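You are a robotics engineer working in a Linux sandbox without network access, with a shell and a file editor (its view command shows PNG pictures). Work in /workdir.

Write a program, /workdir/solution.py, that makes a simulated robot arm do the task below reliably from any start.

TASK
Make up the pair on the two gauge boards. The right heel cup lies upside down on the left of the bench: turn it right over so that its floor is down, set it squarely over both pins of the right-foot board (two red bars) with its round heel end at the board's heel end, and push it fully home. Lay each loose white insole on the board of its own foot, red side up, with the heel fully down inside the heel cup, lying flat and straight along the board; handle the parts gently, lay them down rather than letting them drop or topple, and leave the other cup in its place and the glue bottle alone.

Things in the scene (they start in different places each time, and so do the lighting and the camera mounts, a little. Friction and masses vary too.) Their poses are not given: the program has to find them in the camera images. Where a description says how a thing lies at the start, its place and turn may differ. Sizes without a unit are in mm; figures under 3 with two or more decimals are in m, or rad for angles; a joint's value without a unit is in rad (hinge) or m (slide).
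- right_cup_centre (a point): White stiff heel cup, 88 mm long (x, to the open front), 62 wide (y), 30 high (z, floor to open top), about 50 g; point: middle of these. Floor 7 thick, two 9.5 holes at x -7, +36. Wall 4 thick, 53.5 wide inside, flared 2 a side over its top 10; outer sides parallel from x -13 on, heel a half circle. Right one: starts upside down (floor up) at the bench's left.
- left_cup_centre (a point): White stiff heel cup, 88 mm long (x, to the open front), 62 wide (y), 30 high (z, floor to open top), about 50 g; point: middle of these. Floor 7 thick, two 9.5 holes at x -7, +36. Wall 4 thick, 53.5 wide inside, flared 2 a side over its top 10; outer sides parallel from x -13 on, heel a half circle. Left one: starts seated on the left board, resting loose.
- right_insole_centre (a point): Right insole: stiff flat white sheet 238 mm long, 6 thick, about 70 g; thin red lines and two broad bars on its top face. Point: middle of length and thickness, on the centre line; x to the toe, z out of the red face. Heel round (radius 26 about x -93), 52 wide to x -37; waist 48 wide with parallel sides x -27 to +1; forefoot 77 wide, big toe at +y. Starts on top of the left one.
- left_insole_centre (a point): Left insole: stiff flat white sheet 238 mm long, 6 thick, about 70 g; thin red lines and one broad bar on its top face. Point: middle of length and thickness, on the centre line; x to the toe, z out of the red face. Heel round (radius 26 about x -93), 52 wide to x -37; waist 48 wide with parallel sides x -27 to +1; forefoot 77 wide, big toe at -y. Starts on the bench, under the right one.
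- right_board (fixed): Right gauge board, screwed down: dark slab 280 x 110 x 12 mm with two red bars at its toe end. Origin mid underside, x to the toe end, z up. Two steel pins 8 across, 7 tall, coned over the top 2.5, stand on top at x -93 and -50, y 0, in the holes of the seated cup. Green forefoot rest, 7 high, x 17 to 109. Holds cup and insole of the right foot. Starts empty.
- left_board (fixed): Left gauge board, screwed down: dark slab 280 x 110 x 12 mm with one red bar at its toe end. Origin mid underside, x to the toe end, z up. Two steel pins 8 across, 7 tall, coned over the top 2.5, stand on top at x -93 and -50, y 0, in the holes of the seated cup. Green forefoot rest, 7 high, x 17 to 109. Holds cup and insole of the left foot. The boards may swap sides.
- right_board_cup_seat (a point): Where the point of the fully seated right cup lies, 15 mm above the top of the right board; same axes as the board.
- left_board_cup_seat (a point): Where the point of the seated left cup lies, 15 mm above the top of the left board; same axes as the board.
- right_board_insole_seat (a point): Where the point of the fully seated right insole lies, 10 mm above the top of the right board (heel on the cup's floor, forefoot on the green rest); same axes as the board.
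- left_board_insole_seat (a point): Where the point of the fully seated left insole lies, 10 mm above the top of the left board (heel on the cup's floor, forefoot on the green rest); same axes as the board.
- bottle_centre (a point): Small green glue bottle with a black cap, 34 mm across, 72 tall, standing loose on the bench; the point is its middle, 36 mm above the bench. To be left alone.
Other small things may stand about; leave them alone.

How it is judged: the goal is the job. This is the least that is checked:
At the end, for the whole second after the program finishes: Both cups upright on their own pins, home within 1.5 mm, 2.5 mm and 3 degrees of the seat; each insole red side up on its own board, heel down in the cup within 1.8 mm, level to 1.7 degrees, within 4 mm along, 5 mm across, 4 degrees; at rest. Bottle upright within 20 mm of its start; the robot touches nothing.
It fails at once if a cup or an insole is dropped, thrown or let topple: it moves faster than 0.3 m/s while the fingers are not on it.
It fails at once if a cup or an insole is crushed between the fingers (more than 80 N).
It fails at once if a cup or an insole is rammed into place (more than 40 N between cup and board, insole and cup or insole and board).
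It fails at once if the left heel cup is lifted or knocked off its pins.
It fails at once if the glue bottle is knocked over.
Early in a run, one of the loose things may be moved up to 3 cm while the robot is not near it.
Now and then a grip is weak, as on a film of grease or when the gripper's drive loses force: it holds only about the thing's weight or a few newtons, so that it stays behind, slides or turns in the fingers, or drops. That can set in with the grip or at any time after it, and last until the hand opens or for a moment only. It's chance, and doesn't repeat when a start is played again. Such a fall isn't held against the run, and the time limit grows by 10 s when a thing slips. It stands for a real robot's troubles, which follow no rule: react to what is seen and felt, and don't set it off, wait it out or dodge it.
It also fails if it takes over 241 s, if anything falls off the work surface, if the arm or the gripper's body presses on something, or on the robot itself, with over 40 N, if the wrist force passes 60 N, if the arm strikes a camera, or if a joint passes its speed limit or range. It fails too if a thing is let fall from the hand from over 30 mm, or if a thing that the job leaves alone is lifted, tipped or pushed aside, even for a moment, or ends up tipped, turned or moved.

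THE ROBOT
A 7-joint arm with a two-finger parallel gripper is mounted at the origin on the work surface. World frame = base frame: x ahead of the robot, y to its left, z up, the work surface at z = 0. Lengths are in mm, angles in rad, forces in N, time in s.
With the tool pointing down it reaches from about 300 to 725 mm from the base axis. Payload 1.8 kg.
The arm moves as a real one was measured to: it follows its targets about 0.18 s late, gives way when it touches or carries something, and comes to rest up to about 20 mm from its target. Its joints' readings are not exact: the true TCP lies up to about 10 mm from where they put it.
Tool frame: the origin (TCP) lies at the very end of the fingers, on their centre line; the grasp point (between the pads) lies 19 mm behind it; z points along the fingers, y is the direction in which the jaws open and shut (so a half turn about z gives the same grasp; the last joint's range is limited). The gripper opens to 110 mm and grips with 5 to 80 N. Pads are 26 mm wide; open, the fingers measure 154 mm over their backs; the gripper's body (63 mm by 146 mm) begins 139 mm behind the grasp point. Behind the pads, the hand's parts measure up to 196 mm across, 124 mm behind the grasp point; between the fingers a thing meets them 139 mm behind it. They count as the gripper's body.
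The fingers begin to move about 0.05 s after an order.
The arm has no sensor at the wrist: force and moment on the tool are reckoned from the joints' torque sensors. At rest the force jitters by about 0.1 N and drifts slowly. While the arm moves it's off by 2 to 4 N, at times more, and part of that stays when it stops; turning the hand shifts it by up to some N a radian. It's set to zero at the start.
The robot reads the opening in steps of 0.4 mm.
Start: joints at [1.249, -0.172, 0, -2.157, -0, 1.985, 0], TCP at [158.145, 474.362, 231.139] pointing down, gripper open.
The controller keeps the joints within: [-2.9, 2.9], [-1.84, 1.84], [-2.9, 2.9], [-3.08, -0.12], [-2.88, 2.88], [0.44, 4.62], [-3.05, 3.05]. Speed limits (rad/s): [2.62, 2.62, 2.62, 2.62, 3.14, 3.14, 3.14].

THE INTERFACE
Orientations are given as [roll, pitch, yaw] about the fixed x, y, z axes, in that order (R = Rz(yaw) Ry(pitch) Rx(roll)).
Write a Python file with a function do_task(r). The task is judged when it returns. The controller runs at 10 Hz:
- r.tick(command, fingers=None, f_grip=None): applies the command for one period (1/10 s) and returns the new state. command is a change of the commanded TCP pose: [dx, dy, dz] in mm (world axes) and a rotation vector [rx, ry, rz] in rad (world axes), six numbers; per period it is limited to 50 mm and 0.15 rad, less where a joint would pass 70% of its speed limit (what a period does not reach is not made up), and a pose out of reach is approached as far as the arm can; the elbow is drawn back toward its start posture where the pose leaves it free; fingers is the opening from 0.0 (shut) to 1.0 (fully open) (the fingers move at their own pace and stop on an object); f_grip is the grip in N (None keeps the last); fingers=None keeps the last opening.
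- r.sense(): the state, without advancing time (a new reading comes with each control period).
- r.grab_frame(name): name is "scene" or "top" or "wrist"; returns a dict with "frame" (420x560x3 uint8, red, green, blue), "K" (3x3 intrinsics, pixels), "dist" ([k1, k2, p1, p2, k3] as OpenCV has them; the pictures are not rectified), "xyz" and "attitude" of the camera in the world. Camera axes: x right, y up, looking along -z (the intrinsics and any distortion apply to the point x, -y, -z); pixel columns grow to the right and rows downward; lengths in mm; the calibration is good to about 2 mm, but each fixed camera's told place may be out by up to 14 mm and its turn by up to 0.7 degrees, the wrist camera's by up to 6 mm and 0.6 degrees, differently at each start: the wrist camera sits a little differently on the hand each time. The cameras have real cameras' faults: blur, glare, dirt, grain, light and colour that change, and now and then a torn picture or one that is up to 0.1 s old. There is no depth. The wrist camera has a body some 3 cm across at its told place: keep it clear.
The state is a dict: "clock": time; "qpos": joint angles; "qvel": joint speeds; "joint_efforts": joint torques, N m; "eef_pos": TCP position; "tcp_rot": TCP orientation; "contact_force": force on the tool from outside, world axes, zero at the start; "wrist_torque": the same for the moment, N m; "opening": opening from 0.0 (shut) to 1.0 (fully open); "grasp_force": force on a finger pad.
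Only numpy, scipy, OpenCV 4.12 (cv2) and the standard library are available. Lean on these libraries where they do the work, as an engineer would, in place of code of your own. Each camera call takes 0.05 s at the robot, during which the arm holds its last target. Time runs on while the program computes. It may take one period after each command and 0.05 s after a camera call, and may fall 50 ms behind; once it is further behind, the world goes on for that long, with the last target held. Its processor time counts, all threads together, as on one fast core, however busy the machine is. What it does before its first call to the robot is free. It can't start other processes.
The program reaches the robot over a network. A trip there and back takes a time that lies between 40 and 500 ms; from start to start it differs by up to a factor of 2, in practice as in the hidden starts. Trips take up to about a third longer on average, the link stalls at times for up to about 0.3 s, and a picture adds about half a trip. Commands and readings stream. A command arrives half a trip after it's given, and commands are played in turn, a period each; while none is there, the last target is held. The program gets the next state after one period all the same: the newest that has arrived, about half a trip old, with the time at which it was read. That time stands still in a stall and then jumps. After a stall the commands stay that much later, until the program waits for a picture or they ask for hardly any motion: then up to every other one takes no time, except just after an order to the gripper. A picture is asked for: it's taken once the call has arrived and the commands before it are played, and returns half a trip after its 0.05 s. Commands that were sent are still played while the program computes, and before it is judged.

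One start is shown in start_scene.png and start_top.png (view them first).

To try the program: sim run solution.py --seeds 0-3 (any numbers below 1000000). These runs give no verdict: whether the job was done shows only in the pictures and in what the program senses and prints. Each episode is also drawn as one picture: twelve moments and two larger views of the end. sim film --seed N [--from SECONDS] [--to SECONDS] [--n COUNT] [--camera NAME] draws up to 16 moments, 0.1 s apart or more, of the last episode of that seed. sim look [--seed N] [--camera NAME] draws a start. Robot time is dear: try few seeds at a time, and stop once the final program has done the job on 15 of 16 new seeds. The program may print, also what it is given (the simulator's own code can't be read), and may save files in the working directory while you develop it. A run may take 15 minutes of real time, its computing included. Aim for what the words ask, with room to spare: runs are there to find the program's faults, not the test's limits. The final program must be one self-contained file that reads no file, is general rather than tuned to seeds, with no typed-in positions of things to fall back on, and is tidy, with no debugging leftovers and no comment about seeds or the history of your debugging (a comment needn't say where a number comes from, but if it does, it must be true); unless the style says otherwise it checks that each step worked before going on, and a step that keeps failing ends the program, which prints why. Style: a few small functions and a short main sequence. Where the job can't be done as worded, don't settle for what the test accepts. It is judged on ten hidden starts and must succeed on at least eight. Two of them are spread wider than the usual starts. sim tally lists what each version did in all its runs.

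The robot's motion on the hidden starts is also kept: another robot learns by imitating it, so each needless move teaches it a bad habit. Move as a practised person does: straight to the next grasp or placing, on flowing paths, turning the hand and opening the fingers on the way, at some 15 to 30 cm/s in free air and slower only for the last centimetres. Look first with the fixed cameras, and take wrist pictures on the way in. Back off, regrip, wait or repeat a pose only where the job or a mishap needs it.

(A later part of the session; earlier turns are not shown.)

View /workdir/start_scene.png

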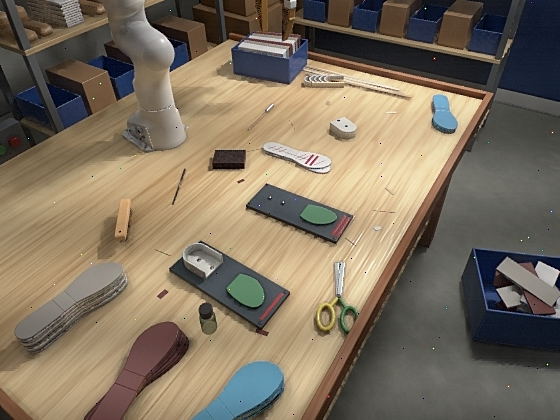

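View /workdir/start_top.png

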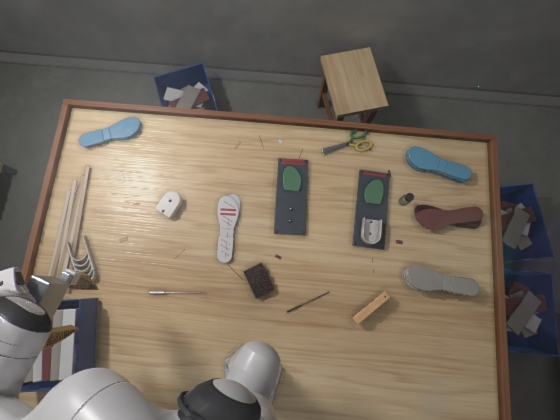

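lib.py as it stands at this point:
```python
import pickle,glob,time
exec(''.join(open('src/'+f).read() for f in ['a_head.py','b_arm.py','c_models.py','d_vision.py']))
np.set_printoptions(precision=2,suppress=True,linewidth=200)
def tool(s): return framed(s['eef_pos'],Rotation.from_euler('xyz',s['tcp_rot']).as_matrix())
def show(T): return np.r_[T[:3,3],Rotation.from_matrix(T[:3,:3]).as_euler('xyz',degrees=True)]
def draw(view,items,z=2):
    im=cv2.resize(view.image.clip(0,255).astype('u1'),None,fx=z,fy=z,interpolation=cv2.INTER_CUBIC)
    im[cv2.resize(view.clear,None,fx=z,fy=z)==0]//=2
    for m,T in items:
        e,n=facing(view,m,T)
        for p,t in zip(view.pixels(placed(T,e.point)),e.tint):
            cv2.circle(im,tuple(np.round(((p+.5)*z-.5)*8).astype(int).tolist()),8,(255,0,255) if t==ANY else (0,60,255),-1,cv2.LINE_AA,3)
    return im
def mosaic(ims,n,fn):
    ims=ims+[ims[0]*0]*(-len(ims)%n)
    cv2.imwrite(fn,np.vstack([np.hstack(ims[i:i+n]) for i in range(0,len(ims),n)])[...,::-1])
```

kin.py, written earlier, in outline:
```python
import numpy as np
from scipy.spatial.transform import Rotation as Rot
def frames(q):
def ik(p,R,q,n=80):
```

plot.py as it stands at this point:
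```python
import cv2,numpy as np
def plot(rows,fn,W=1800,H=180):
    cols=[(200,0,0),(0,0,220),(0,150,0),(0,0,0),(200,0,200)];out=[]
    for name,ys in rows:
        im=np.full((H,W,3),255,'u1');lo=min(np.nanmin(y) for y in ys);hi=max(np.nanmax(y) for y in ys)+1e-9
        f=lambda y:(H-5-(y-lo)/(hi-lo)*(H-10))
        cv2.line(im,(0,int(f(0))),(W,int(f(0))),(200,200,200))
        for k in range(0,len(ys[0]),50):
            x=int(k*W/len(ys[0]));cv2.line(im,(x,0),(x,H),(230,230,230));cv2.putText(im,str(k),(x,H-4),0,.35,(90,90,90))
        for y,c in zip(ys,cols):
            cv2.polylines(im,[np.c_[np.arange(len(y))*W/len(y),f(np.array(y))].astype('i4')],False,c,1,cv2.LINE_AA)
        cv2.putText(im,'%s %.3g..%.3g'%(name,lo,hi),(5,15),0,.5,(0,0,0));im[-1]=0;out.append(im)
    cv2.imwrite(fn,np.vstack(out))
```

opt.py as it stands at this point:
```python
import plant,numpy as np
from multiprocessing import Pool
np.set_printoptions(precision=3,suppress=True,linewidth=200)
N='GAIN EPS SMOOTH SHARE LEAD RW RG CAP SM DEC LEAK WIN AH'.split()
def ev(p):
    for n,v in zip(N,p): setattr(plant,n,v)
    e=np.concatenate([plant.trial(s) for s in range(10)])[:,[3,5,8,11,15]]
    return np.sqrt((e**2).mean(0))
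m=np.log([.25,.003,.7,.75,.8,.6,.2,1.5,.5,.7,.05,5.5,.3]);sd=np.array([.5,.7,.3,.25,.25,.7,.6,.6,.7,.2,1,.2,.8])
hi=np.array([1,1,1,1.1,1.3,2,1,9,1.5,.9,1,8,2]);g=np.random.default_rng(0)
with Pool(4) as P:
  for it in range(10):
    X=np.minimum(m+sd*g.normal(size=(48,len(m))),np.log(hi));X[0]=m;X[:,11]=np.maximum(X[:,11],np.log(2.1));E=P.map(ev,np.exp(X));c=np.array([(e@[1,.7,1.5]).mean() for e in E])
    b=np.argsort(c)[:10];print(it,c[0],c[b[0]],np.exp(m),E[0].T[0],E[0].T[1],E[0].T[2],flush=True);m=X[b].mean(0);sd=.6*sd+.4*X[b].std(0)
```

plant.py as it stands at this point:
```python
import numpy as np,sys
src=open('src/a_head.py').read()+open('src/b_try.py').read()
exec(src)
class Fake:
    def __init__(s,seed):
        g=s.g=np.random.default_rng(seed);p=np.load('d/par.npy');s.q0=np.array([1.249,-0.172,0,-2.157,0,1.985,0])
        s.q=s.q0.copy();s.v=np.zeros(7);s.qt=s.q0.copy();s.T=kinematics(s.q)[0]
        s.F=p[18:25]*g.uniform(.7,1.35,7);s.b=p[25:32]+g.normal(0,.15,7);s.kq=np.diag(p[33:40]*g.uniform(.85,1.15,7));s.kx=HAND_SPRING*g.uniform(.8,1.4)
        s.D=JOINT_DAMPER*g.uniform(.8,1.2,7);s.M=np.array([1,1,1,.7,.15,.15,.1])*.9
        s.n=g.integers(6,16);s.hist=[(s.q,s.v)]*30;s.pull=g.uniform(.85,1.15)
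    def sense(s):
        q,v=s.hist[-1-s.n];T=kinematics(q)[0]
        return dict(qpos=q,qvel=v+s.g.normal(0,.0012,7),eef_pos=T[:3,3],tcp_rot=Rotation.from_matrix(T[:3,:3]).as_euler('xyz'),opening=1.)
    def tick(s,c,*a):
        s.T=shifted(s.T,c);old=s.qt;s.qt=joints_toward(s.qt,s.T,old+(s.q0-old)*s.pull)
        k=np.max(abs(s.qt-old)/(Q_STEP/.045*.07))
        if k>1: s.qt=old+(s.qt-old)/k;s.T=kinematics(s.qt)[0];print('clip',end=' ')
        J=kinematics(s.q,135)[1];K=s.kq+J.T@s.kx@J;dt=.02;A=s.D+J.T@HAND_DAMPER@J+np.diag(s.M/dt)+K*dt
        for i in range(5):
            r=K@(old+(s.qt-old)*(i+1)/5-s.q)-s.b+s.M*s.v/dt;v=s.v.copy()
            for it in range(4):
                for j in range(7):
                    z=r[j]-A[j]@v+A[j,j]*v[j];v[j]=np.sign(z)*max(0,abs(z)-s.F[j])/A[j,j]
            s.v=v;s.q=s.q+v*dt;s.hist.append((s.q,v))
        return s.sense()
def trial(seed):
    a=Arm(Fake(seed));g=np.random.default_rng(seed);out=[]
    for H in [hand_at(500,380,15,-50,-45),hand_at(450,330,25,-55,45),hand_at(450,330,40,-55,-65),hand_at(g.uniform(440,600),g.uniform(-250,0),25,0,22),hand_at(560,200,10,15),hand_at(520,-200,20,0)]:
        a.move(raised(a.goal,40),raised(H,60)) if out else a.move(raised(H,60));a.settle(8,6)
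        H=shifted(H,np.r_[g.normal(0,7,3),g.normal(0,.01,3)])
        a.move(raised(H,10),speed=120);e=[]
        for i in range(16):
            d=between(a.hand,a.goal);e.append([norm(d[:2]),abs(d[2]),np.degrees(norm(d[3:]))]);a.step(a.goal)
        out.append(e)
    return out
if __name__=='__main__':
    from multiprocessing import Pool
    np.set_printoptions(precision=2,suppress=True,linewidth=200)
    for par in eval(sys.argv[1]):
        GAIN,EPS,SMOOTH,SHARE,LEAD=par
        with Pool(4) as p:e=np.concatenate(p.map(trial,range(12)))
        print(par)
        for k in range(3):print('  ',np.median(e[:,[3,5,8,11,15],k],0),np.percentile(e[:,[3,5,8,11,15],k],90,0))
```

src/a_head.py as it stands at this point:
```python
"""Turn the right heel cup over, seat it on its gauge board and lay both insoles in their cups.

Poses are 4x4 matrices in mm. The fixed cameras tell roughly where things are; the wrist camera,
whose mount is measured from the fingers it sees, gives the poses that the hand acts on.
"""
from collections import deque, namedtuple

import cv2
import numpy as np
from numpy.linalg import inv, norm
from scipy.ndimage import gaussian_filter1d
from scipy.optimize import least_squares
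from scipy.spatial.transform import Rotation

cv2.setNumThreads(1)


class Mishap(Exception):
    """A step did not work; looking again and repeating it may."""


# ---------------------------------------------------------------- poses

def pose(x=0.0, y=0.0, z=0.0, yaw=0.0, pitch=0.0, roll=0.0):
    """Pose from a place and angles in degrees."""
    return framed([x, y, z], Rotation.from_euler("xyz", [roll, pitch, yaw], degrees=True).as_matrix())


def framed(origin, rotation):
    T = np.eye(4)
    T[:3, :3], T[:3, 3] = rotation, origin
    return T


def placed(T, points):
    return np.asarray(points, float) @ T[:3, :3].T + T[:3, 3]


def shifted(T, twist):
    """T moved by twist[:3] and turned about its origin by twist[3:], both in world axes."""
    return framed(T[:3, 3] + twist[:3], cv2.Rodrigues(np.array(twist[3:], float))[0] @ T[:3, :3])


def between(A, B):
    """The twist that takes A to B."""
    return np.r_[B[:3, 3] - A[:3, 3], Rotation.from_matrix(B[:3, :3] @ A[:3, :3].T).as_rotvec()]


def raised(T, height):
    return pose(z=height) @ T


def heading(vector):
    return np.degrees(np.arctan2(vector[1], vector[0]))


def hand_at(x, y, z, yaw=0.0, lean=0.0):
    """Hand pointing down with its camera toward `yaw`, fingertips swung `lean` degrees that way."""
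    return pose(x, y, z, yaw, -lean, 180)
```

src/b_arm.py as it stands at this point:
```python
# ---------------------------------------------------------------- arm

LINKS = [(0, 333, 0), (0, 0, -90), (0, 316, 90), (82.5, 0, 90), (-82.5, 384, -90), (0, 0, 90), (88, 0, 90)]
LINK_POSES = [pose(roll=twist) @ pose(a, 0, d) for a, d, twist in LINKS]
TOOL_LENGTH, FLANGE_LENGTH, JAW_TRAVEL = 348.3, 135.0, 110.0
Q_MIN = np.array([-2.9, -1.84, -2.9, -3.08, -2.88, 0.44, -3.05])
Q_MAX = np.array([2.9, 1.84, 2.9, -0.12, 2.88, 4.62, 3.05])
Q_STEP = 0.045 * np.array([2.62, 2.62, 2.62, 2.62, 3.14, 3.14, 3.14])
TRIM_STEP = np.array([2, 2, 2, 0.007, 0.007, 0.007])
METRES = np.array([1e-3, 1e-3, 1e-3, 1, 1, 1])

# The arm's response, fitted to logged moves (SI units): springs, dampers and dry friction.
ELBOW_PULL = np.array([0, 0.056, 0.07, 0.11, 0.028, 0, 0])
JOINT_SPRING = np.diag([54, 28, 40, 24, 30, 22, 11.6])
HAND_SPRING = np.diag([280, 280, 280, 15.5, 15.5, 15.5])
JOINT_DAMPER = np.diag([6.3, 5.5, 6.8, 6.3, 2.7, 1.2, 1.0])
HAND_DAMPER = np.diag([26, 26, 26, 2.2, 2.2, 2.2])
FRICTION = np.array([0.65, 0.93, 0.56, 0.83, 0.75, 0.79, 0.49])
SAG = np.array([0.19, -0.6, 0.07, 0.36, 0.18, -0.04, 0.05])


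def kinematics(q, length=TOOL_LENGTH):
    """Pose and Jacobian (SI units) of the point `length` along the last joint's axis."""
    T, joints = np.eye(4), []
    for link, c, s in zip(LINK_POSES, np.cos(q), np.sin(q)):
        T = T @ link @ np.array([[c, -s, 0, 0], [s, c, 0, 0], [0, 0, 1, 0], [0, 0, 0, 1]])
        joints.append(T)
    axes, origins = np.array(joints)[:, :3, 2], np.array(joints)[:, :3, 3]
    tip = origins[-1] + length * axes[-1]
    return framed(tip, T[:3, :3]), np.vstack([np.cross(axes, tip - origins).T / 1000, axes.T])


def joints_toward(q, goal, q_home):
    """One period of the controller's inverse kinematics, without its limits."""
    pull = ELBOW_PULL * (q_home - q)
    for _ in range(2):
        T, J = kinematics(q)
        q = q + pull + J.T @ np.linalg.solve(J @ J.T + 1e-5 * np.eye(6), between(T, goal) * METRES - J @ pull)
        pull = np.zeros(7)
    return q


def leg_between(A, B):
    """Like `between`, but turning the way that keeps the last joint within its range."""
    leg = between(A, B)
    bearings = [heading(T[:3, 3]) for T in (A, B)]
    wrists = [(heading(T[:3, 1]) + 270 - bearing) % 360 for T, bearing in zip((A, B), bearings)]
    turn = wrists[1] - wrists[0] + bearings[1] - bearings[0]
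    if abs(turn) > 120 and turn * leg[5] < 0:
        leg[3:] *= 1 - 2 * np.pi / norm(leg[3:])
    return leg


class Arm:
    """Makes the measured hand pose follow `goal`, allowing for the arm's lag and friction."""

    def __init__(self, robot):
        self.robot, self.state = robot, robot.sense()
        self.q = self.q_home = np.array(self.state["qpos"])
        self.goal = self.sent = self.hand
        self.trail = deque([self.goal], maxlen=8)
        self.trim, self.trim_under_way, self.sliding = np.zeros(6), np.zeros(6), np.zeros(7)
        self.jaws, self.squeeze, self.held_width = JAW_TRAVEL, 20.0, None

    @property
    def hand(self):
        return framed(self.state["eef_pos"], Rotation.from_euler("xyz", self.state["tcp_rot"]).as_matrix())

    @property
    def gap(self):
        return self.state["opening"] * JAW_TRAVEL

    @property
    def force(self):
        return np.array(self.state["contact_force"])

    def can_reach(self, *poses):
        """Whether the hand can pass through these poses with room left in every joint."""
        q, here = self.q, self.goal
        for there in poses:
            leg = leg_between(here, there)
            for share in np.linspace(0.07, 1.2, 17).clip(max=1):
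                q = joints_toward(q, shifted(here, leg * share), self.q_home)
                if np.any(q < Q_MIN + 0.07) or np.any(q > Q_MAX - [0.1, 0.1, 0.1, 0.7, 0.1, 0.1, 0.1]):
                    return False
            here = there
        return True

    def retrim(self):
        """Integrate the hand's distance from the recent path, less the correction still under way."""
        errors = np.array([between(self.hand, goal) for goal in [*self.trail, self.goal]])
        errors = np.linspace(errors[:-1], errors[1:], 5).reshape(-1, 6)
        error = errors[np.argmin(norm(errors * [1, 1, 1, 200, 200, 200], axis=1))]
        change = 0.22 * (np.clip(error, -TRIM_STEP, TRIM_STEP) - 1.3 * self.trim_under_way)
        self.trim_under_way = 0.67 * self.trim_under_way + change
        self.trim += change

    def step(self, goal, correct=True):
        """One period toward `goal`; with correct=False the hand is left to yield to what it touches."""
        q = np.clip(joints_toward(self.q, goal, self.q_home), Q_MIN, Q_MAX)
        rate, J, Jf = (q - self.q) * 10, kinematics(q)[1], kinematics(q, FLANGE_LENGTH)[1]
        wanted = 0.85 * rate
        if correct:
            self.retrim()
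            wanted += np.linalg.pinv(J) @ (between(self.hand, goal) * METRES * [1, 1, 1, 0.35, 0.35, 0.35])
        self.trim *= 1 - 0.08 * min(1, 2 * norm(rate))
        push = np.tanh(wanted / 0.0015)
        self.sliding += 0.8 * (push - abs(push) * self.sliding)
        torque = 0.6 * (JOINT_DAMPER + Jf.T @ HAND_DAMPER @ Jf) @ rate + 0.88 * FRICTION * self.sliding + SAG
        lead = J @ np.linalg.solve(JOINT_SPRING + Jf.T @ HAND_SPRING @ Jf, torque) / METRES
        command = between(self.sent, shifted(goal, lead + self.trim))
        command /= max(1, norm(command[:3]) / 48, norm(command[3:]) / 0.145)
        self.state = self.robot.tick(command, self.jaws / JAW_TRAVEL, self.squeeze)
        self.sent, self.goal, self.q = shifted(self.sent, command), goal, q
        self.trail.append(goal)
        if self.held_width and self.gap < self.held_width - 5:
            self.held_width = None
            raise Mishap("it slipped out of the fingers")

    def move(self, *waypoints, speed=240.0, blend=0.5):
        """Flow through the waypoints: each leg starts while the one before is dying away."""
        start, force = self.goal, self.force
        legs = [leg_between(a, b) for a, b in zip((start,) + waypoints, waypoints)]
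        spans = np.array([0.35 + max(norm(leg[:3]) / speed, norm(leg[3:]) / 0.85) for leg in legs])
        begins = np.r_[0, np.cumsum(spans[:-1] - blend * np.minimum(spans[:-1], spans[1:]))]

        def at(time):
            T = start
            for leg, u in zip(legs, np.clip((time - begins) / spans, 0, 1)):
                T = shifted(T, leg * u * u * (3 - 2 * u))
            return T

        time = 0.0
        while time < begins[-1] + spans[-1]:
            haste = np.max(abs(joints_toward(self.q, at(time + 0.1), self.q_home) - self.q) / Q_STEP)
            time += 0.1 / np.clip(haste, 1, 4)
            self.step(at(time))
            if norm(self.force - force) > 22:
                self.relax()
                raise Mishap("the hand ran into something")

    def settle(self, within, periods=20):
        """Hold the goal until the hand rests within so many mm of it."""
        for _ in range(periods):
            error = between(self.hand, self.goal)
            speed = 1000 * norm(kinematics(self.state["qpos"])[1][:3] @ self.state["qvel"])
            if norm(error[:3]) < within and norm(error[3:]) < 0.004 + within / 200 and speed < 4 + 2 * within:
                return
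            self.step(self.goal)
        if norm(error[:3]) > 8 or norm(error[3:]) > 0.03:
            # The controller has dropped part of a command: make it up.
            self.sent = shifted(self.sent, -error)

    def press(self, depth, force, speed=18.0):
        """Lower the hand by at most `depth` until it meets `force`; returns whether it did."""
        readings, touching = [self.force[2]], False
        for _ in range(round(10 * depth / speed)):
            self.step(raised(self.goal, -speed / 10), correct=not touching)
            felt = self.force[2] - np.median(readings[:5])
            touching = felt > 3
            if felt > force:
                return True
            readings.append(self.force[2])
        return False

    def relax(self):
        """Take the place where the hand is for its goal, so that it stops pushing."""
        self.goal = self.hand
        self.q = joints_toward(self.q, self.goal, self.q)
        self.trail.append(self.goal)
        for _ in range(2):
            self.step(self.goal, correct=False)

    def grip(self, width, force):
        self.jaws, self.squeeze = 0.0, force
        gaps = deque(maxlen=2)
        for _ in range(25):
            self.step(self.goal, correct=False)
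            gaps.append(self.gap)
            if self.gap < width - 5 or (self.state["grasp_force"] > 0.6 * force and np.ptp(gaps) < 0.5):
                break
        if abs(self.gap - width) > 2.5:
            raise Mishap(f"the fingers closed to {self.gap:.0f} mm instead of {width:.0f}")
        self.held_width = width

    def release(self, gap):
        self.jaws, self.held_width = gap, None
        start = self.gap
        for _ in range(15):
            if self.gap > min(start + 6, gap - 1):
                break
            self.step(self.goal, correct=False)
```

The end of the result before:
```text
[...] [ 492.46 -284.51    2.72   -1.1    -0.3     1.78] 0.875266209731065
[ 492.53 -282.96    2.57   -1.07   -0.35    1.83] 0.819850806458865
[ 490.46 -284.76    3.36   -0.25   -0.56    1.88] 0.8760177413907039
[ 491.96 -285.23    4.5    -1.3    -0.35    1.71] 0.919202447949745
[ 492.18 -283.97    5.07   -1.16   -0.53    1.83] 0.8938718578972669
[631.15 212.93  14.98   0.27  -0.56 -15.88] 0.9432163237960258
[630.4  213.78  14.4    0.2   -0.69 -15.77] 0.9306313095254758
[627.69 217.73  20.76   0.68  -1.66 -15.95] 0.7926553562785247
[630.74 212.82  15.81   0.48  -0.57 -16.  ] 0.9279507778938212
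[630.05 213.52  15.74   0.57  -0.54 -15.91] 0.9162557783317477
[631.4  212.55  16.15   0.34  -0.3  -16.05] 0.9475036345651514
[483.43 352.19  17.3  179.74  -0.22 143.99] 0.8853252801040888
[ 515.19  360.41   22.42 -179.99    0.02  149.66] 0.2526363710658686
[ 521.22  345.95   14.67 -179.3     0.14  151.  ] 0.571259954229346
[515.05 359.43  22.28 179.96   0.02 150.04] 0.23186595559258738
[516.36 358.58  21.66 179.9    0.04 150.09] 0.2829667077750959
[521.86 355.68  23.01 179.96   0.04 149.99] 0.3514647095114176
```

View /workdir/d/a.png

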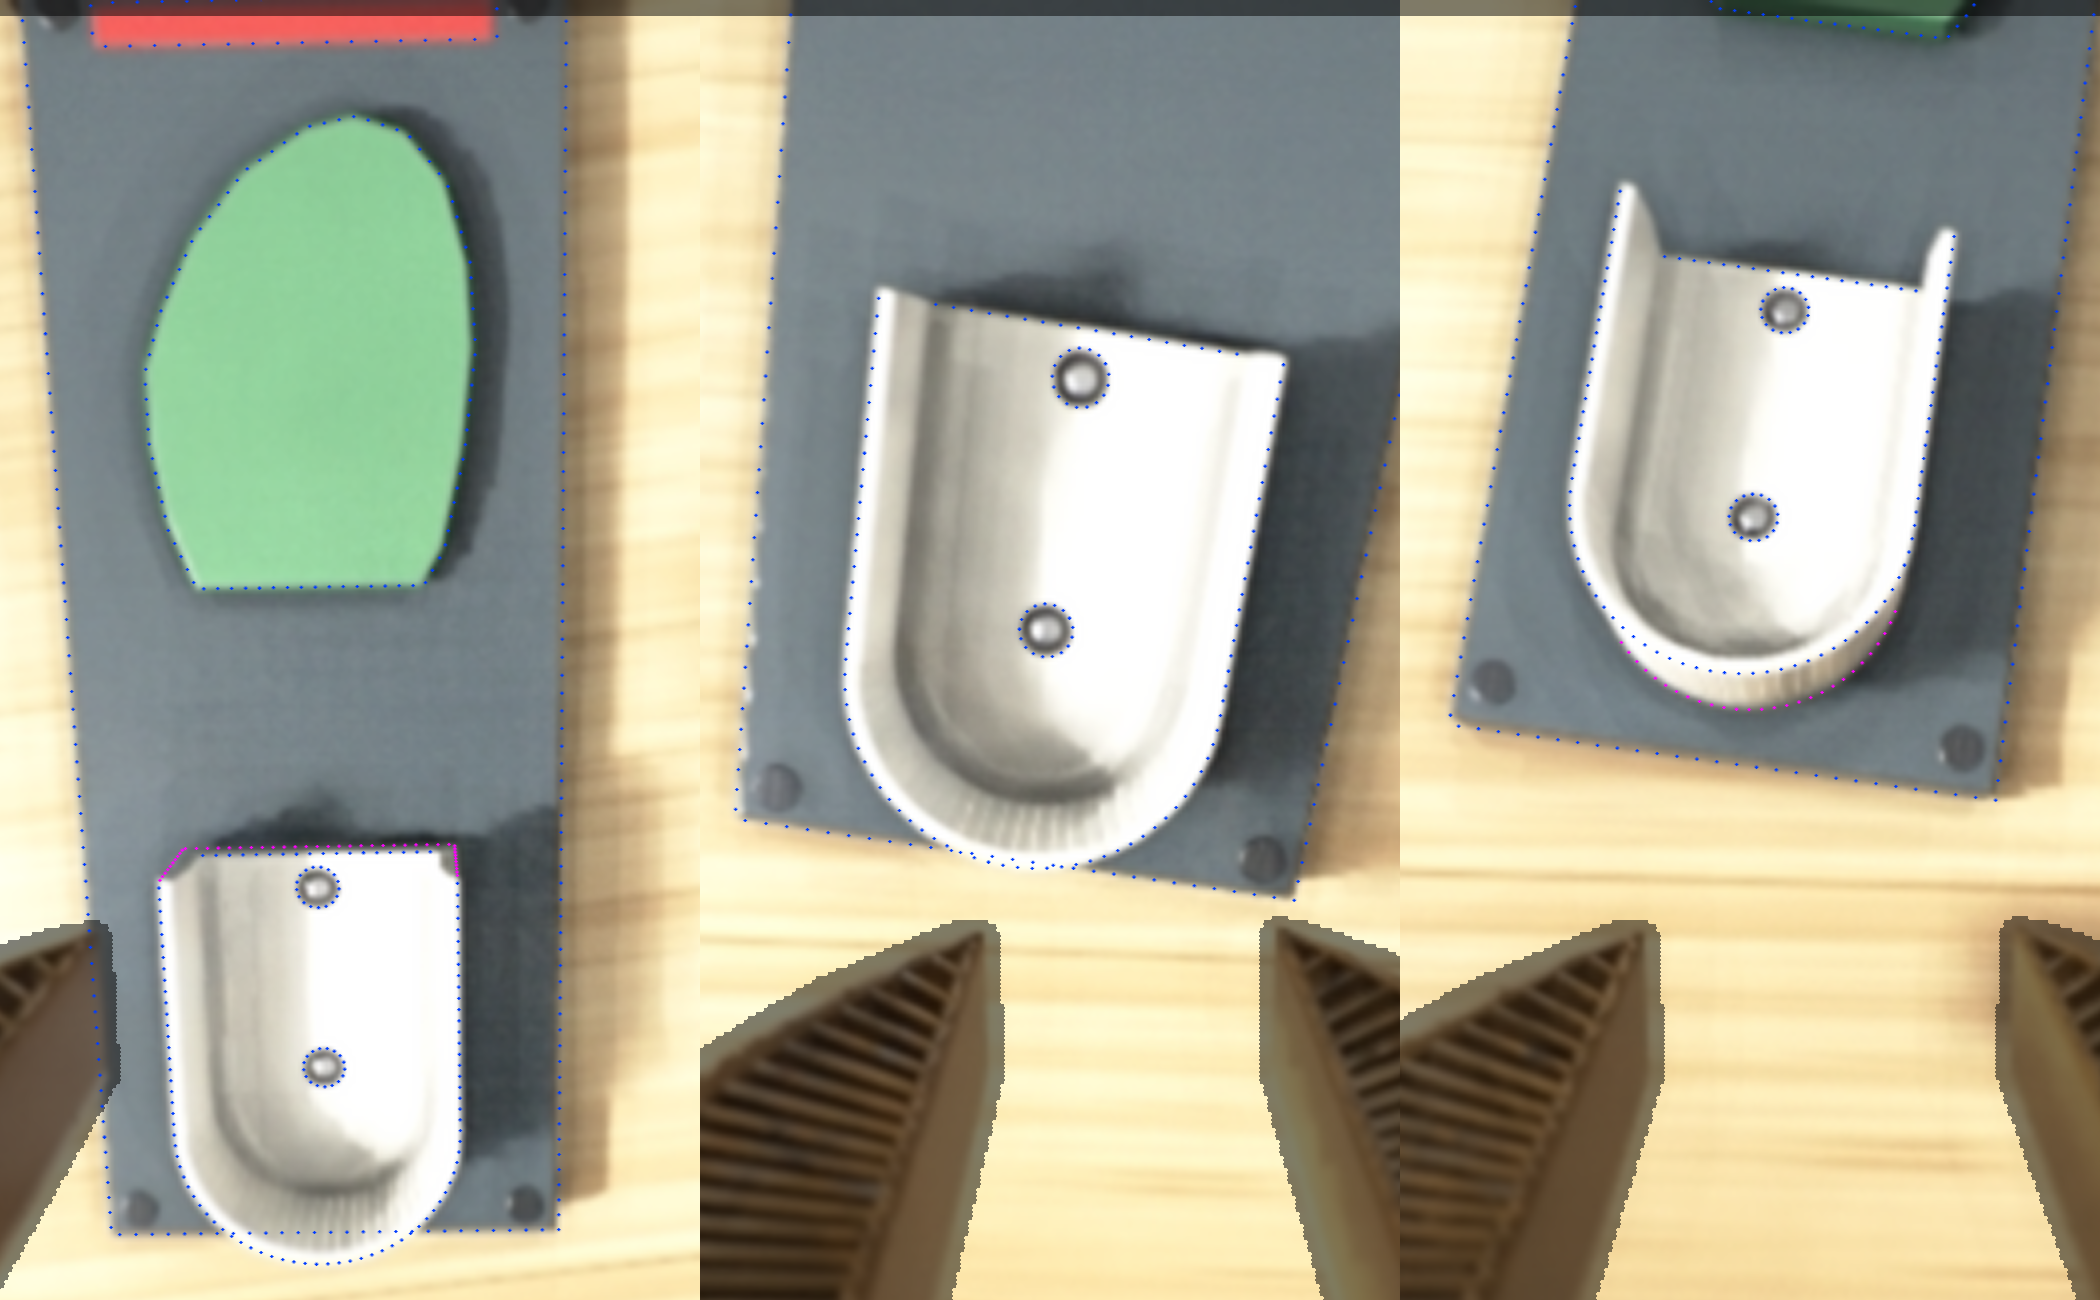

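```bash
cd /workdir; cat > id5.py <<'E'
from lib import *
from kin import frames
from plot import plot
from scipy.interpolate import interp1d
from functools import lru_cache
import sys
np.set_printoptions(precision=3)
MS=[(0,4.97,(4,2,-48)),(1,.65,(-3,-29,4)),(2,3.23,(28,39,-67)),(3,3.59,(-53,104,28)),(4,1.23,(-12,41,-110)),(5,1.67,(60,-14,-10)),(6,.74,(10,-4,62)),(6,1.4,(0,0,165))]
def mass(q):
    F=np.array(frames(q));M=np.zeros((7,7))
    for k,m,c in MS:
        J=np.cross(F[:,:3,2],placed(F[k],c)-F[:,:3,3]).T/1000;W=F[:,:3,2].T.copy();J[:,k+1:]=0;W[:,k+1:]=0
        M+=m*J.T@J+m*.005*W.T@W
    return M
dt=.02
class Run:
    def __init__(s,cmds,states,cuts,s0):
        s.q=np.array([x['qpos'] for x in states]);s.t=np.array([x['clock'] for x in states]);s.cmds=cmds;s.q0=np.array(s0['qpos'])
        seg=np.searchsorted(cuts,np.arange(len(cmds)),side='right');s.tc=np.arange(len(cmds))*.1
        for k in set(seg): s.tc[seg==k]+=np.median((s.t-s.tc)[seg==k])
        s.ts=np.arange(s.t[0]-.2,s.t[-1]+.1,dt);qi=interp1d(s.t,s.q,axis=0,bounds_error=False,fill_value=(s.q[0],s.q[-1]))(s.ts)
        qi=np.where(np.isfinite(qi),qi,0)
        s.J0=np.array([kinematics(x,0)[1] for x in qi]);s.J1=np.array([kinematics(x,1000)[1] for x in qi])-s.J0;s.M=np.array([mass(x) for x in qi])
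    @lru_cache(None)
    def tg(s,w):
        import lib
        lib.ELBOW_PULL=np.array(w);x=s.q0;o=[]
        for T in s.cmds: x=joints_toward(x,T,s.q0);o.append(x)
        o=np.array(o);tt=np.c_[s.tc-.0999,s.tc].ravel();oo=np.stack([np.vstack([s.q0,o[:-1]]),o],1).reshape(-1,7)
        return tt,oo
    def sim(s,Ps,k):
        B=len(Ps);U=[]
        for p in Ps:
            tt,oo=s.tg(tuple(np.r_[0,p[0:5],0]));U.append(np.array([np.interp(s.ts-p[46+k],tt,oo[:,j]) for j in range(7)]).T)
        U=np.array(U);x=np.tile(s.q0,(B,1));v=np.zeros((B,7));o=[];I=np.eye(7)
        kx=np.repeat(Ps[:,7:9],3,1);dx=np.repeat(Ps[:,9:11],3,1)
        for i in range(len(s.ts)):
            J=s.J0[i]+Ps[:,6,None,None]*s.J1[i];Jt=J.transpose(0,2,1);M=s.M[i]+I*np.abs(Ps[:,None,39:46])
            K=Jt@(kx[...,None]*J)+I*Ps[:,None,32:39];A=Jt@(dx[...,None]*J)+I*Ps[:,None,11:18]+M/dt+K*dt*.5
            r=(K@(U[:,i]-x)[...,None]+M@v[...,None]/dt)[...,0]-Ps[:,25:32]
            for it in range(8):
                for j in range(7):
                    z=r[:,j]-(A[:,j]*v).sum(1)+A[:,j,j]*v[:,j]
                    v[:,j]=np.sign(z)*np.maximum(0,np.abs(z)-Ps[:,18+j]-Ps[:,5]*0)/A[:,j,j]
            x=x+v*dt;o.append(x)
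        return interp1d(s.ts,np.array(o),axis=0)(s.t).transpose(1,0,2)-s.q
def rec(tag,n):
    R=pickle.load(open('d/r%s.pkl'%tag,'rb'));s0=R['shots'][0][2];T=tool(s0);C=[]
    for c,G,s,f in R['ticks'][:n]: T=shifted(T,c);C.append(T)
    return Run(C,[x[2] for x in R['ticks'][:n]],[x[3] for x in R['shots'] if x[3]>0],s0)
def ex2():
    log,pics=pickle.load(open('d/ex2.pkl','rb'));log=log[:384]
    return Run([framed(P,R) for P,R,s in log],[l[2] for l in log],[p[2] for p in pics],log[0][2])
if __name__=='__main__':
    runs=[ex2(),rec('6509',247)]
    p0=np.r_[.056,.07,.07,.03,0,0,.107,500,15,37,2,[4,6,5,5,3,2,1],[.9,1.2,.9,1,.8,.8,.5],[0]*7,[40,30,50,25,35,25,10],[.3,.3,.3,.3,.1,.1,.1],[.22]*len(runs)]
    sc=np.r_[[.01]*5,.03,.05,150,3,10,1,[1]*7,[.3]*14,[3]*7,[.15]*4,[.06]*3,[.05]*len(runs)]
    W=.003
    def res(Ps): return np.hstack([r.sim(Ps,k).reshape(len(Ps),-1) for k,r in enumerate(runs)])
    def f(p): return np.nan_to_num(np.r_[res(p[None])[0],(p-p0)/sc*W],nan=1).clip(-1,1)
    def jj(p):
        o=res(np.vstack([p,p+np.diag(sc*.05)]));return np.vstack([((o[1:]-o[0])/(sc*.05)[:,None]).T,np.diag(W/sc)])
    s=least_squares(f,p0,jj,x_scale=sc,max_nfev=30,loss='soft_l1',f_scale=.0015);p=s.x
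    e=s.fun[:-len(p)].reshape(-1,7)
    print(p[:5],p[6:11],p[11:18],p[18:25],p[25:32],p[32:39],p[39:46],p[46:],1000*e.std(0),1000*np.median(abs(e),0),sep='\n')
    np.save('d/par2.npy',p);plot([('j%d'%(j+1),[e[:,j]]) for j in range(7)],'d/a.png',H=110)
E
time OMP_NUM_THREADS=1 python3 id5.py 2>&1 | tail -12
```

View /workdir/d/a.png

```text
[0.028 0.072 0.359 0.05  0.017]
[  0.119 305.419  14.852  28.245   2.099]
[5.255 6.803 5.61  4.93  3.407 1.708 1.179]
[0.805 1.091 0.905 0.664 0.773 0.724 0.462]
[-0.18  -0.648 -0.085  0.161  0.169 -0.078  0.084]
[43.32  31.677 48.994 17.41  33.241 19.995 10.89 ]
[-0.002  0.324  0.181  0.084  0.012  0.004  0.085]
[0.281 0.194]
[ 5.034  4.446  6.363  3.575 14.41   4.535 11.542]
[1.726 2.883 2.301 1.867 1.365 1.208 1.453]

real	1m44.993s
user	1m44.570s
sys	0m0.282s
```

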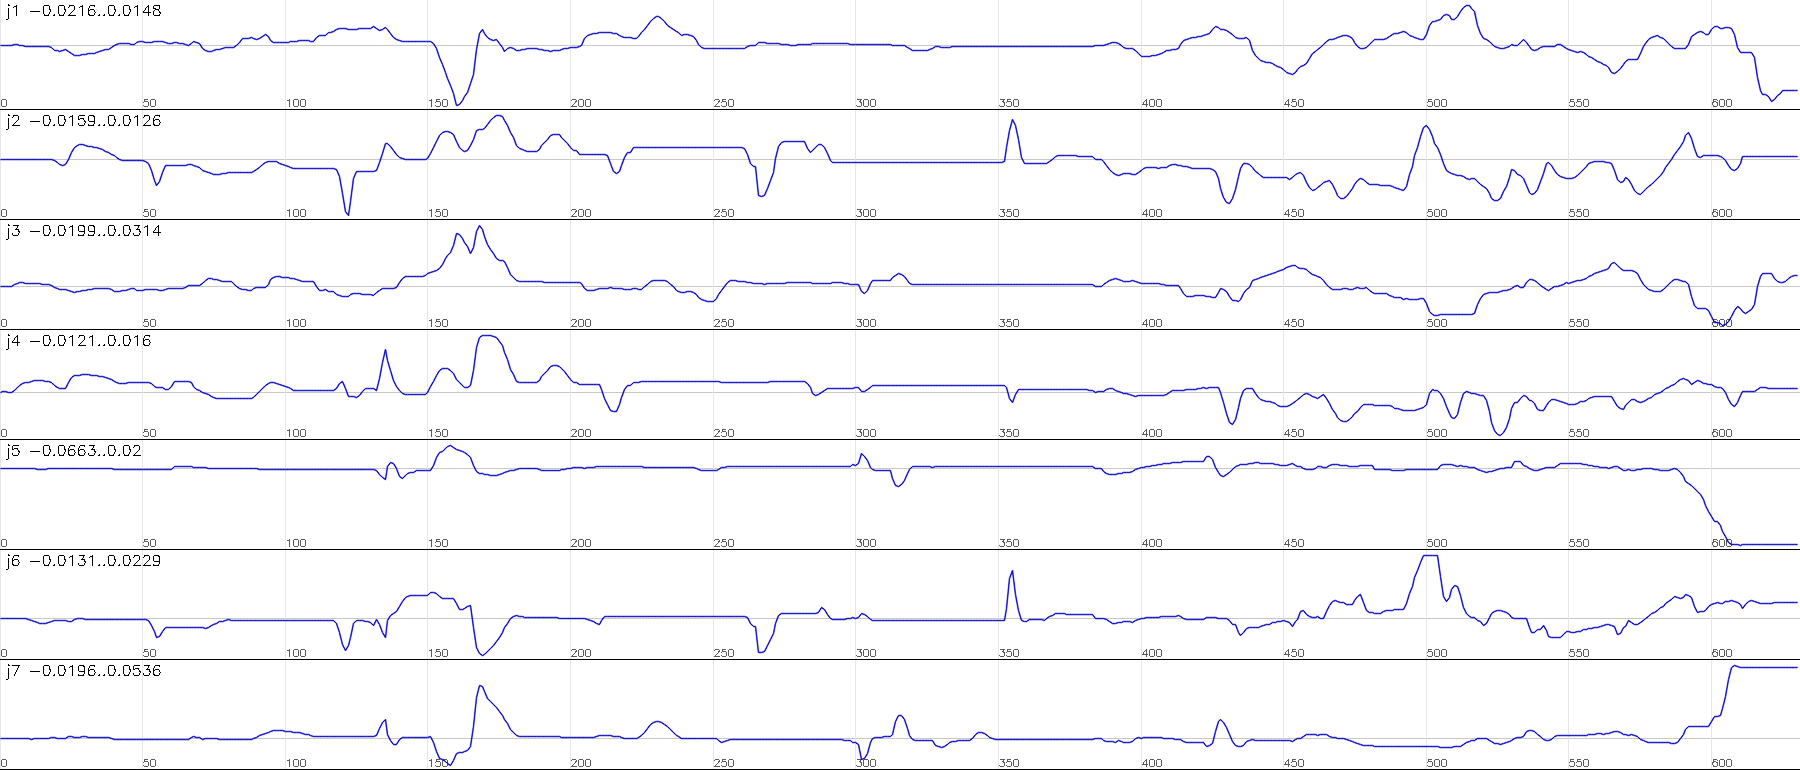

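```bash
cd /workdir; python3 - <<'E'
s=open('src/a_head.py').read()
s=s.replace("Rotation.from_matrix(B[:3, :3] @ A[:3, :3].T).as_rotvec()]","cv2.Rodrigues(B[:3, :3] @ A[:3, :3].T)[0][:, 0]]")
open('src/a_head.py','w').write(s)
s=open('src/b_arm.py').read()
a=s.index('ELBOW_PULL =');b=s.index('def kinematics')
s=s[:a]+'''ELBOW_PULL = np.array([0, 0.04, 0.07, 0.1, 0.04, 0, 0])
JOINT_SPRING = np.diag([43, 31, 49, 21, 33, 21, 11])
HAND_SPRING = np.diag([330, 330, 330, 15, 15, 15])
JOINT_DAMPER = np.diag([5.3, 6.5, 5.6, 5.2, 3.2, 1.6, 1.1])
HAND_DAMPER = np.diag([28, 28, 28, 2.1, 2.1, 2.1])
FRICTION = np.array([0.78, 1.05, 0.82, 0.72, 0.77, 0.74, 0.47])
SAG = np.array([-0.1, -0.63, -0.05, 0.2, 0.17, -0.07, 0.07])


'''+s[b:]
s=s.replace("135.0, 110.0","120.0, 110.0")
a=s.index('    def retrim');b=s.index('        command = between')
s=s[:a]+'''    def retrim(self):
        """Integrate the hand's distance from the recent path, less the correction still under way."""
        hand = self.hand
        errors = np.array([between(hand, goal) for goal in [*self.trail, self.goal]])
        errors = np.linspace(errors[:-1], errors[1:], 5).reshape(-1, 6)
        error = errors[np.argmin(norm(errors * [1, 1, 1, 200, 200, 200], axis=1))]
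        change = np.repeat([GAIN,RG],3) * (np.clip(error, -CAP*TRIM_STEP, CAP*TRIM_STEP) - SM * self.trim_under_way)
        self.trim_under_way = DEC * self.trim_under_way + change
        self.trim += change

    def step(self, goal, correct=True, push=0.0):
        """One period toward `goal`, bearing down with `push` N; with correct=False the hand is left to yield."""
        self.q = joints_toward(self.state["qpos"], goal, self.state["qpos"])
        J, Jf = kinematics(self.q)[1], kinematics(self.q, FLANGE_LENGTH)[1]
        J_inverse, pull = np.linalg.pinv(J), ELBOW_PULL * (self.q_home - self.q)
        rate = 10 * (pull + J_inverse @ (between(self.goal, goal) * METRES - J @ pull))
        wanted = AH * rate
        if correct:
            self.retrim()
            wanted += J_inverse @ (between(self.hand, goal) * METRES * [1, 1, 1, RW, RW, RW]) - VD*self.state["qvel"]
        self.trim *= 1 - LEAK * min(1, 2 * norm(rate))
        urge = np.tanh(wanted / EPS)
        self.sliding += SMOOTH * (urge - (FG+(1-FG)*abs(urge)) * self.sliding)
        torque = LEAD * (JOINT_DAMPER + Jf.T @ HAND_DAMPER @ Jf) @ rate + SHARE * FRICTION * self.sliding + SAG - push * J[2]
        torque += ACC * 10 * Jf[:3].T @ Jf[:3] @ (rate - self.rate); self.rate=rate
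        lead = J @ np.linalg.solve(JOINT_SPRING + Jf.T @ HAND_SPRING @ Jf, torque) / METRES
'''+s[b:]
s=s.replace("self.sent, self.goal, self.q = shifted(self.sent, command), goal, q","self.sent, self.goal = shifted(self.sent, command), goal")
s=s.replace("self.jaws, self.squeeze, self.held_width = JAW","self.rate=np.zeros(7);self.jaws, self.squeeze, self.held_width = JAW")
s=s.replace("leg * u * u * (3 - 2 * u))","leg * u ** 3 * (10 - 15 * u + 6 * u * u))").replace("[0.35 + max","[0.5 + max")
s=s.replace("""            haste = np.max(abs(joints_toward(self.q, at(time + 0.1), self.q_home) - self.q) / Q_STEP)
""","""            stride = np.linalg.pinv(kinematics(self.q)[1]) @ (between(self.goal, at(time + 0.1)) * METRES)
            haste = np.max(abs(stride) / Q_STEP)
""")
s=s.replace("        self.q = joints_toward(self.q, self.goal, self.q)\n","")
s+="GAIN,RG,CAP,SM,DEC,AH,RW,VD,LEAK,EPS,SMOOTH,FG,LEAD,SHARE,ACC=.22,.22,1,1.3,.67,.85,.35,0,.08,.0015,.8,0,.6,.88,0\n"
open('src/b_arm.py','w').write(s)
E
cat > plant.py <<'E'
import numpy as np,sys
exec(open('src/a_head.py').read()+open('src/b_arm.py').read())
from id5 import mass
class Fake:
    def __init__(s,seed):
        g=s.g=np.random.default_rng(seed);s.q0=np.array([1.249,-0.172,0,-2.157,0,1.985,0])
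        s.q=s.q0.copy();s.v=np.zeros(7);s.qt=s.q0.copy();s.T=kinematics(s.q)[0]
        s.F=FRICTION*g.uniform(.75,1.2,7);s.b=SAG+g.normal(0,.15,7);s.kq=JOINT_SPRING*g.uniform(.9,1.1,7);s.kx=HAND_SPRING*g.uniform(.9,1.2)
        s.D=JOINT_DAMPER*g.uniform(.8,1.1,7);s.A=np.diag([.2,.3,.2,.1,.05,.05,.06])
        s.n=g.integers(8,18);s.hist=[(s.q,s.v)]*30;s.pull=g.uniform(.7,1.3,7);s.k=0
    def sense(s):
        q,v=s.hist[-1-s.n];T=kinematics(q)[0]
        return dict(qpos=q,qvel=v+s.g.normal(0,.0012,7),eef_pos=T[:3,3],tcp_rot=Rotation.from_matrix(T[:3,:3]).as_euler('xyz'),opening=1.,contact_force=np.zeros(3))
    def tick(s,c,*a):
        s.T=shifted(s.T,c);old=s.qt;s.qt=joints_toward(s.qt,s.T,old+(s.q0-old)*s.pull)
        k=np.max(abs(s.qt-old)/(Q_STEP/.045*.07))
        if k>1: s.qt=old+(s.qt-old)/k;s.T=kinematics(s.qt)[0]
        if s.k%3==0:s.M=mass(s.q)+s.A
        s.k+=1
        J=kinematics(s.q,120)[1];K=s.kq+J.T@s.kx@J;dt=.02;A=s.D+J.T@HAND_DAMPER@J+s.M/dt+K*dt*.5;Al=A.tolist();F=s.F.tolist()
        for i in range(5):
            r=(K@(old+(s.qt-old)*(i+.5)/5-s.q)-s.b+s.M@s.v/dt).tolist();v=s.v.tolist()
            for it in range(8):
                for j in range(7):
                    a=Al[j];v[j]=0;z=r[j]-(a[0]*v[0]+a[1]*v[1]+a[2]*v[2]+a[3]*v[3]+a[4]*v[4]+a[5]*v[5]+a[6]*v[6]);f=F[j]
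                    v[j]=(z-f)/a[j] if z>f else (z+f)/a[j] if z<-f else 0
            s.v=np.array(v);s.q=s.q+s.v*dt;s.hist.append((s.q,s.v))
        return s.sense()
def trial(seed):
    a=Arm(Fake(seed));g=np.random.default_rng(seed);out=[];ov=[]
    for H in [hand_at(500,380,15,-50,-45),hand_at(g.uniform(440,600),g.uniform(-250,0),25,0,25),hand_at(560,200,10,15),hand_at(520,-200,20,0)]:
        a.move(raised(H,60))
        for i in range(7):
            a.step(a.goal)
            if i==4: o=norm(between(a.hand,a.goal)[:3])
        H=shifted(H,np.r_[g.normal(0,7,3),g.normal(0,.01,3)])
        a.move(raised(H,20),speed=100);e=[]
        for i in range(18):
            d=between(a.hand,a.goal);e.append([norm(d[:2]),abs(d[2])*(i<8),np.degrees(norm(d[3:])),o]);a.step(raised(a.goal,-1.5*(i>=7)))
        out.append(e)
    return out
E
cat > opt.py <<'E'
import plant,numpy as np
from multiprocessing import Pool
np.set_printoptions(precision=3,suppress=True,linewidth=250)
N='GAIN,RG,CAP,SM,DEC,AH,RW,VD,LEAK,EPS,SMOOTH,FG,LEAD,SHARE,ACC'.split(',')
def ev(a):
    p,it=a
    for n,v in zip(N,p): setattr(plant,n,v)
    try: e=np.concatenate([plant.trial(s+it*20) for s in range(10)])[:,[3,5,7,11,14,17]]
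    except Exception: return np.full((6,4),99.)
    return np.sqrt((e**2).mean(0))
m=np.log([.22,.22,1,1.3,.67,.7,.35,.05,.08,.002,.7,.1,.4,.8,2]);sd=np.array([.4,.5,.5,.5,.15,.6,.6,1,.7,.7,.4,1,.6,.2,.8])
hi=np.array([1,1,9,2,.9,2,2,1,1,1,1,1,1.3,1.1,9]);g=np.random.default_rng(0)
with Pool(4) as P:
  print(ev(([.22,.22,1,1.3,.67,.85,.35,0,.08,.0015,.8,0,.6,.88,0],0)).T)
  for it in range(12):
    X=np.minimum(m+sd*g.normal(size=(48,len(m))),np.log(hi));X[0]=m;E=P.map(ev,[(x,it) for x in np.exp(X)]);c=np.array([(e@[1,.4,1.5,.1]).mean() for e in E])
    b=np.argsort(c)[:10];print(it,c[0].round(2),c[b[0]].round(2),np.exp(m),E[0].T[0],E[0].T[1][:3],E[0].T[2][[2,5]],E[0][0,3].round(1),flush=True);m=X[b].mean(0);sd=.65*sd+.35*X[b].std(0)
E
time OMP_NUM_THREADS=1 python3 opt.py
```

```text
[[1.882 1.772 1.869 1.797 1.334 1.209]
 [4.049 2.792 1.75  0.    0.    0.   ]
 [0.443 0.325 0.306 0.278 0.227 0.203]
 [3.298 3.298 3.298 3.298 3.298 3.298]]
0 2.32 2.05 [0.22  0.22  1.    1.3   0.67  0.7   0.35  0.05  0.08  0.002 0.7   0.1   0.4   0.8   2.   ] [1.578 1.386 1.506 1.243 1.227 0.938] [1.861 1.409 1.029] [0.276 0.202] 2.9
1 1.96 1.88 [0.21  0.177 0.95  1.341 0.706 0.573 0.453 0.04  0.104 0.002 0.712 0.096 0.284 0.78  2.931] [1.454 1.037 1.037 0.939 1.087 0.979] [1.366 1.093 0.805] [0.263 0.195] 2.6
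2 1.83 1.69 [0.182 0.146 0.857 1.242 0.701 0.661 0.443 0.037 0.106 0.002 0.803 0.107 0.256 0.8   4.082] [1.416 1.138 0.958 0.86  1.051 0.906] [0.825 0.742 0.681] [0.268 0.193] 2.5
3 2.19 2.06 [0.178 0.125 0.953 1.144 0.689 0.616 0.491 0.058 0.113 0.001 0.837 0.092 0.229 0.871 5.187] [1.804 1.608 1.195 1.137 1.208 0.91 ] [0.953 0.764 0.816] [0.295 0.214] 2.9
4 1.93 1.92 [0.147 0.137 0.999 1.073 0.701 0.636 0.569 0.057 0.098 0.002 0.827 0.1   0.209 0.9   4.419] [1.382 1.202 1.293 0.95  1.111 0.885] [1.101 0.95  0.609] [0.231 0.205] 2.5
5 1.96 1.76 [0.135 0.132 1.091 1.151 0.679 0.737 0.562 0.055 0.082 0.002 0.873 0.099 0.24  0.903 4.195] [1.486 1.28  1.427 1.075 0.922 0.838] [1.173 0.98  0.923] [0.235 0.183] 2.6
6 1.58 1.58 [0.137 0.152 1.078 1.216 0.695 0.781 0.858 0.053 0.076 0.002 0.898 0.176 0.228 0.876 4.495] [1.095 0.976 0.853 0.838 0.842 0.66 ] [0.837 0.766 0.704] [0.183 0.181] 2.5
7 7.18 1.86 [0.134 0.148 1.02  1.276 0.675 0.952 0.848 0.086 0.064 0.002 0.916 0.147 0.249 0.875 4.674] [5.815 5.714 5.621 5.432 5.489 5.503] [2.445 2.519 2.557] [0.279 0.158] 7.2
8 1.74 1.72 [0.131 0.184 0.959 1.157 0.654 0.797 0.737 0.104 0.06  0.001 0.914 0.178 0.238 0.891 4.41 ] [1.338 1.185 1.059 0.992 0.838 0.649] [1.221 0.883 0.753] [0.214 0.135] 2.4
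9 1.7 1.61 [0.126 0.198 0.906 1.325 0.699 1.044 0.817 0.101 0.063 0.001 0.927 0.261 0.24  0.903 4.701] [1.404 1.173 0.96  0.906 0.859 0.712] [0.814 0.918 0.769] [0.221 0.132] 2.4
10 1.76 1.64 [0.111 0.189 0.867 1.546 0.662 0.977 1.009 0.107 0.07  0.001 0.96  0.293 0.204 0.919 4.389] [1.397 1.311 1.042 0.906 0.797 0.763] [1.142 0.955 0.693] [0.248 0.163] 2.1
11 1.64 1.56 [0.115 0.208 0.909 1.431 0.607 0.841 1.147 0.1   0.057 0.001 0.913 0.253 0.231 0.909 4.621] [1.479 1.111 0.888 0.656 0.768 0.782] [0.782 0.857 0.777] [0.228 0.123] 2.4

real	8m23.728s
user	33m0.001s
sys	0m0.239s
```

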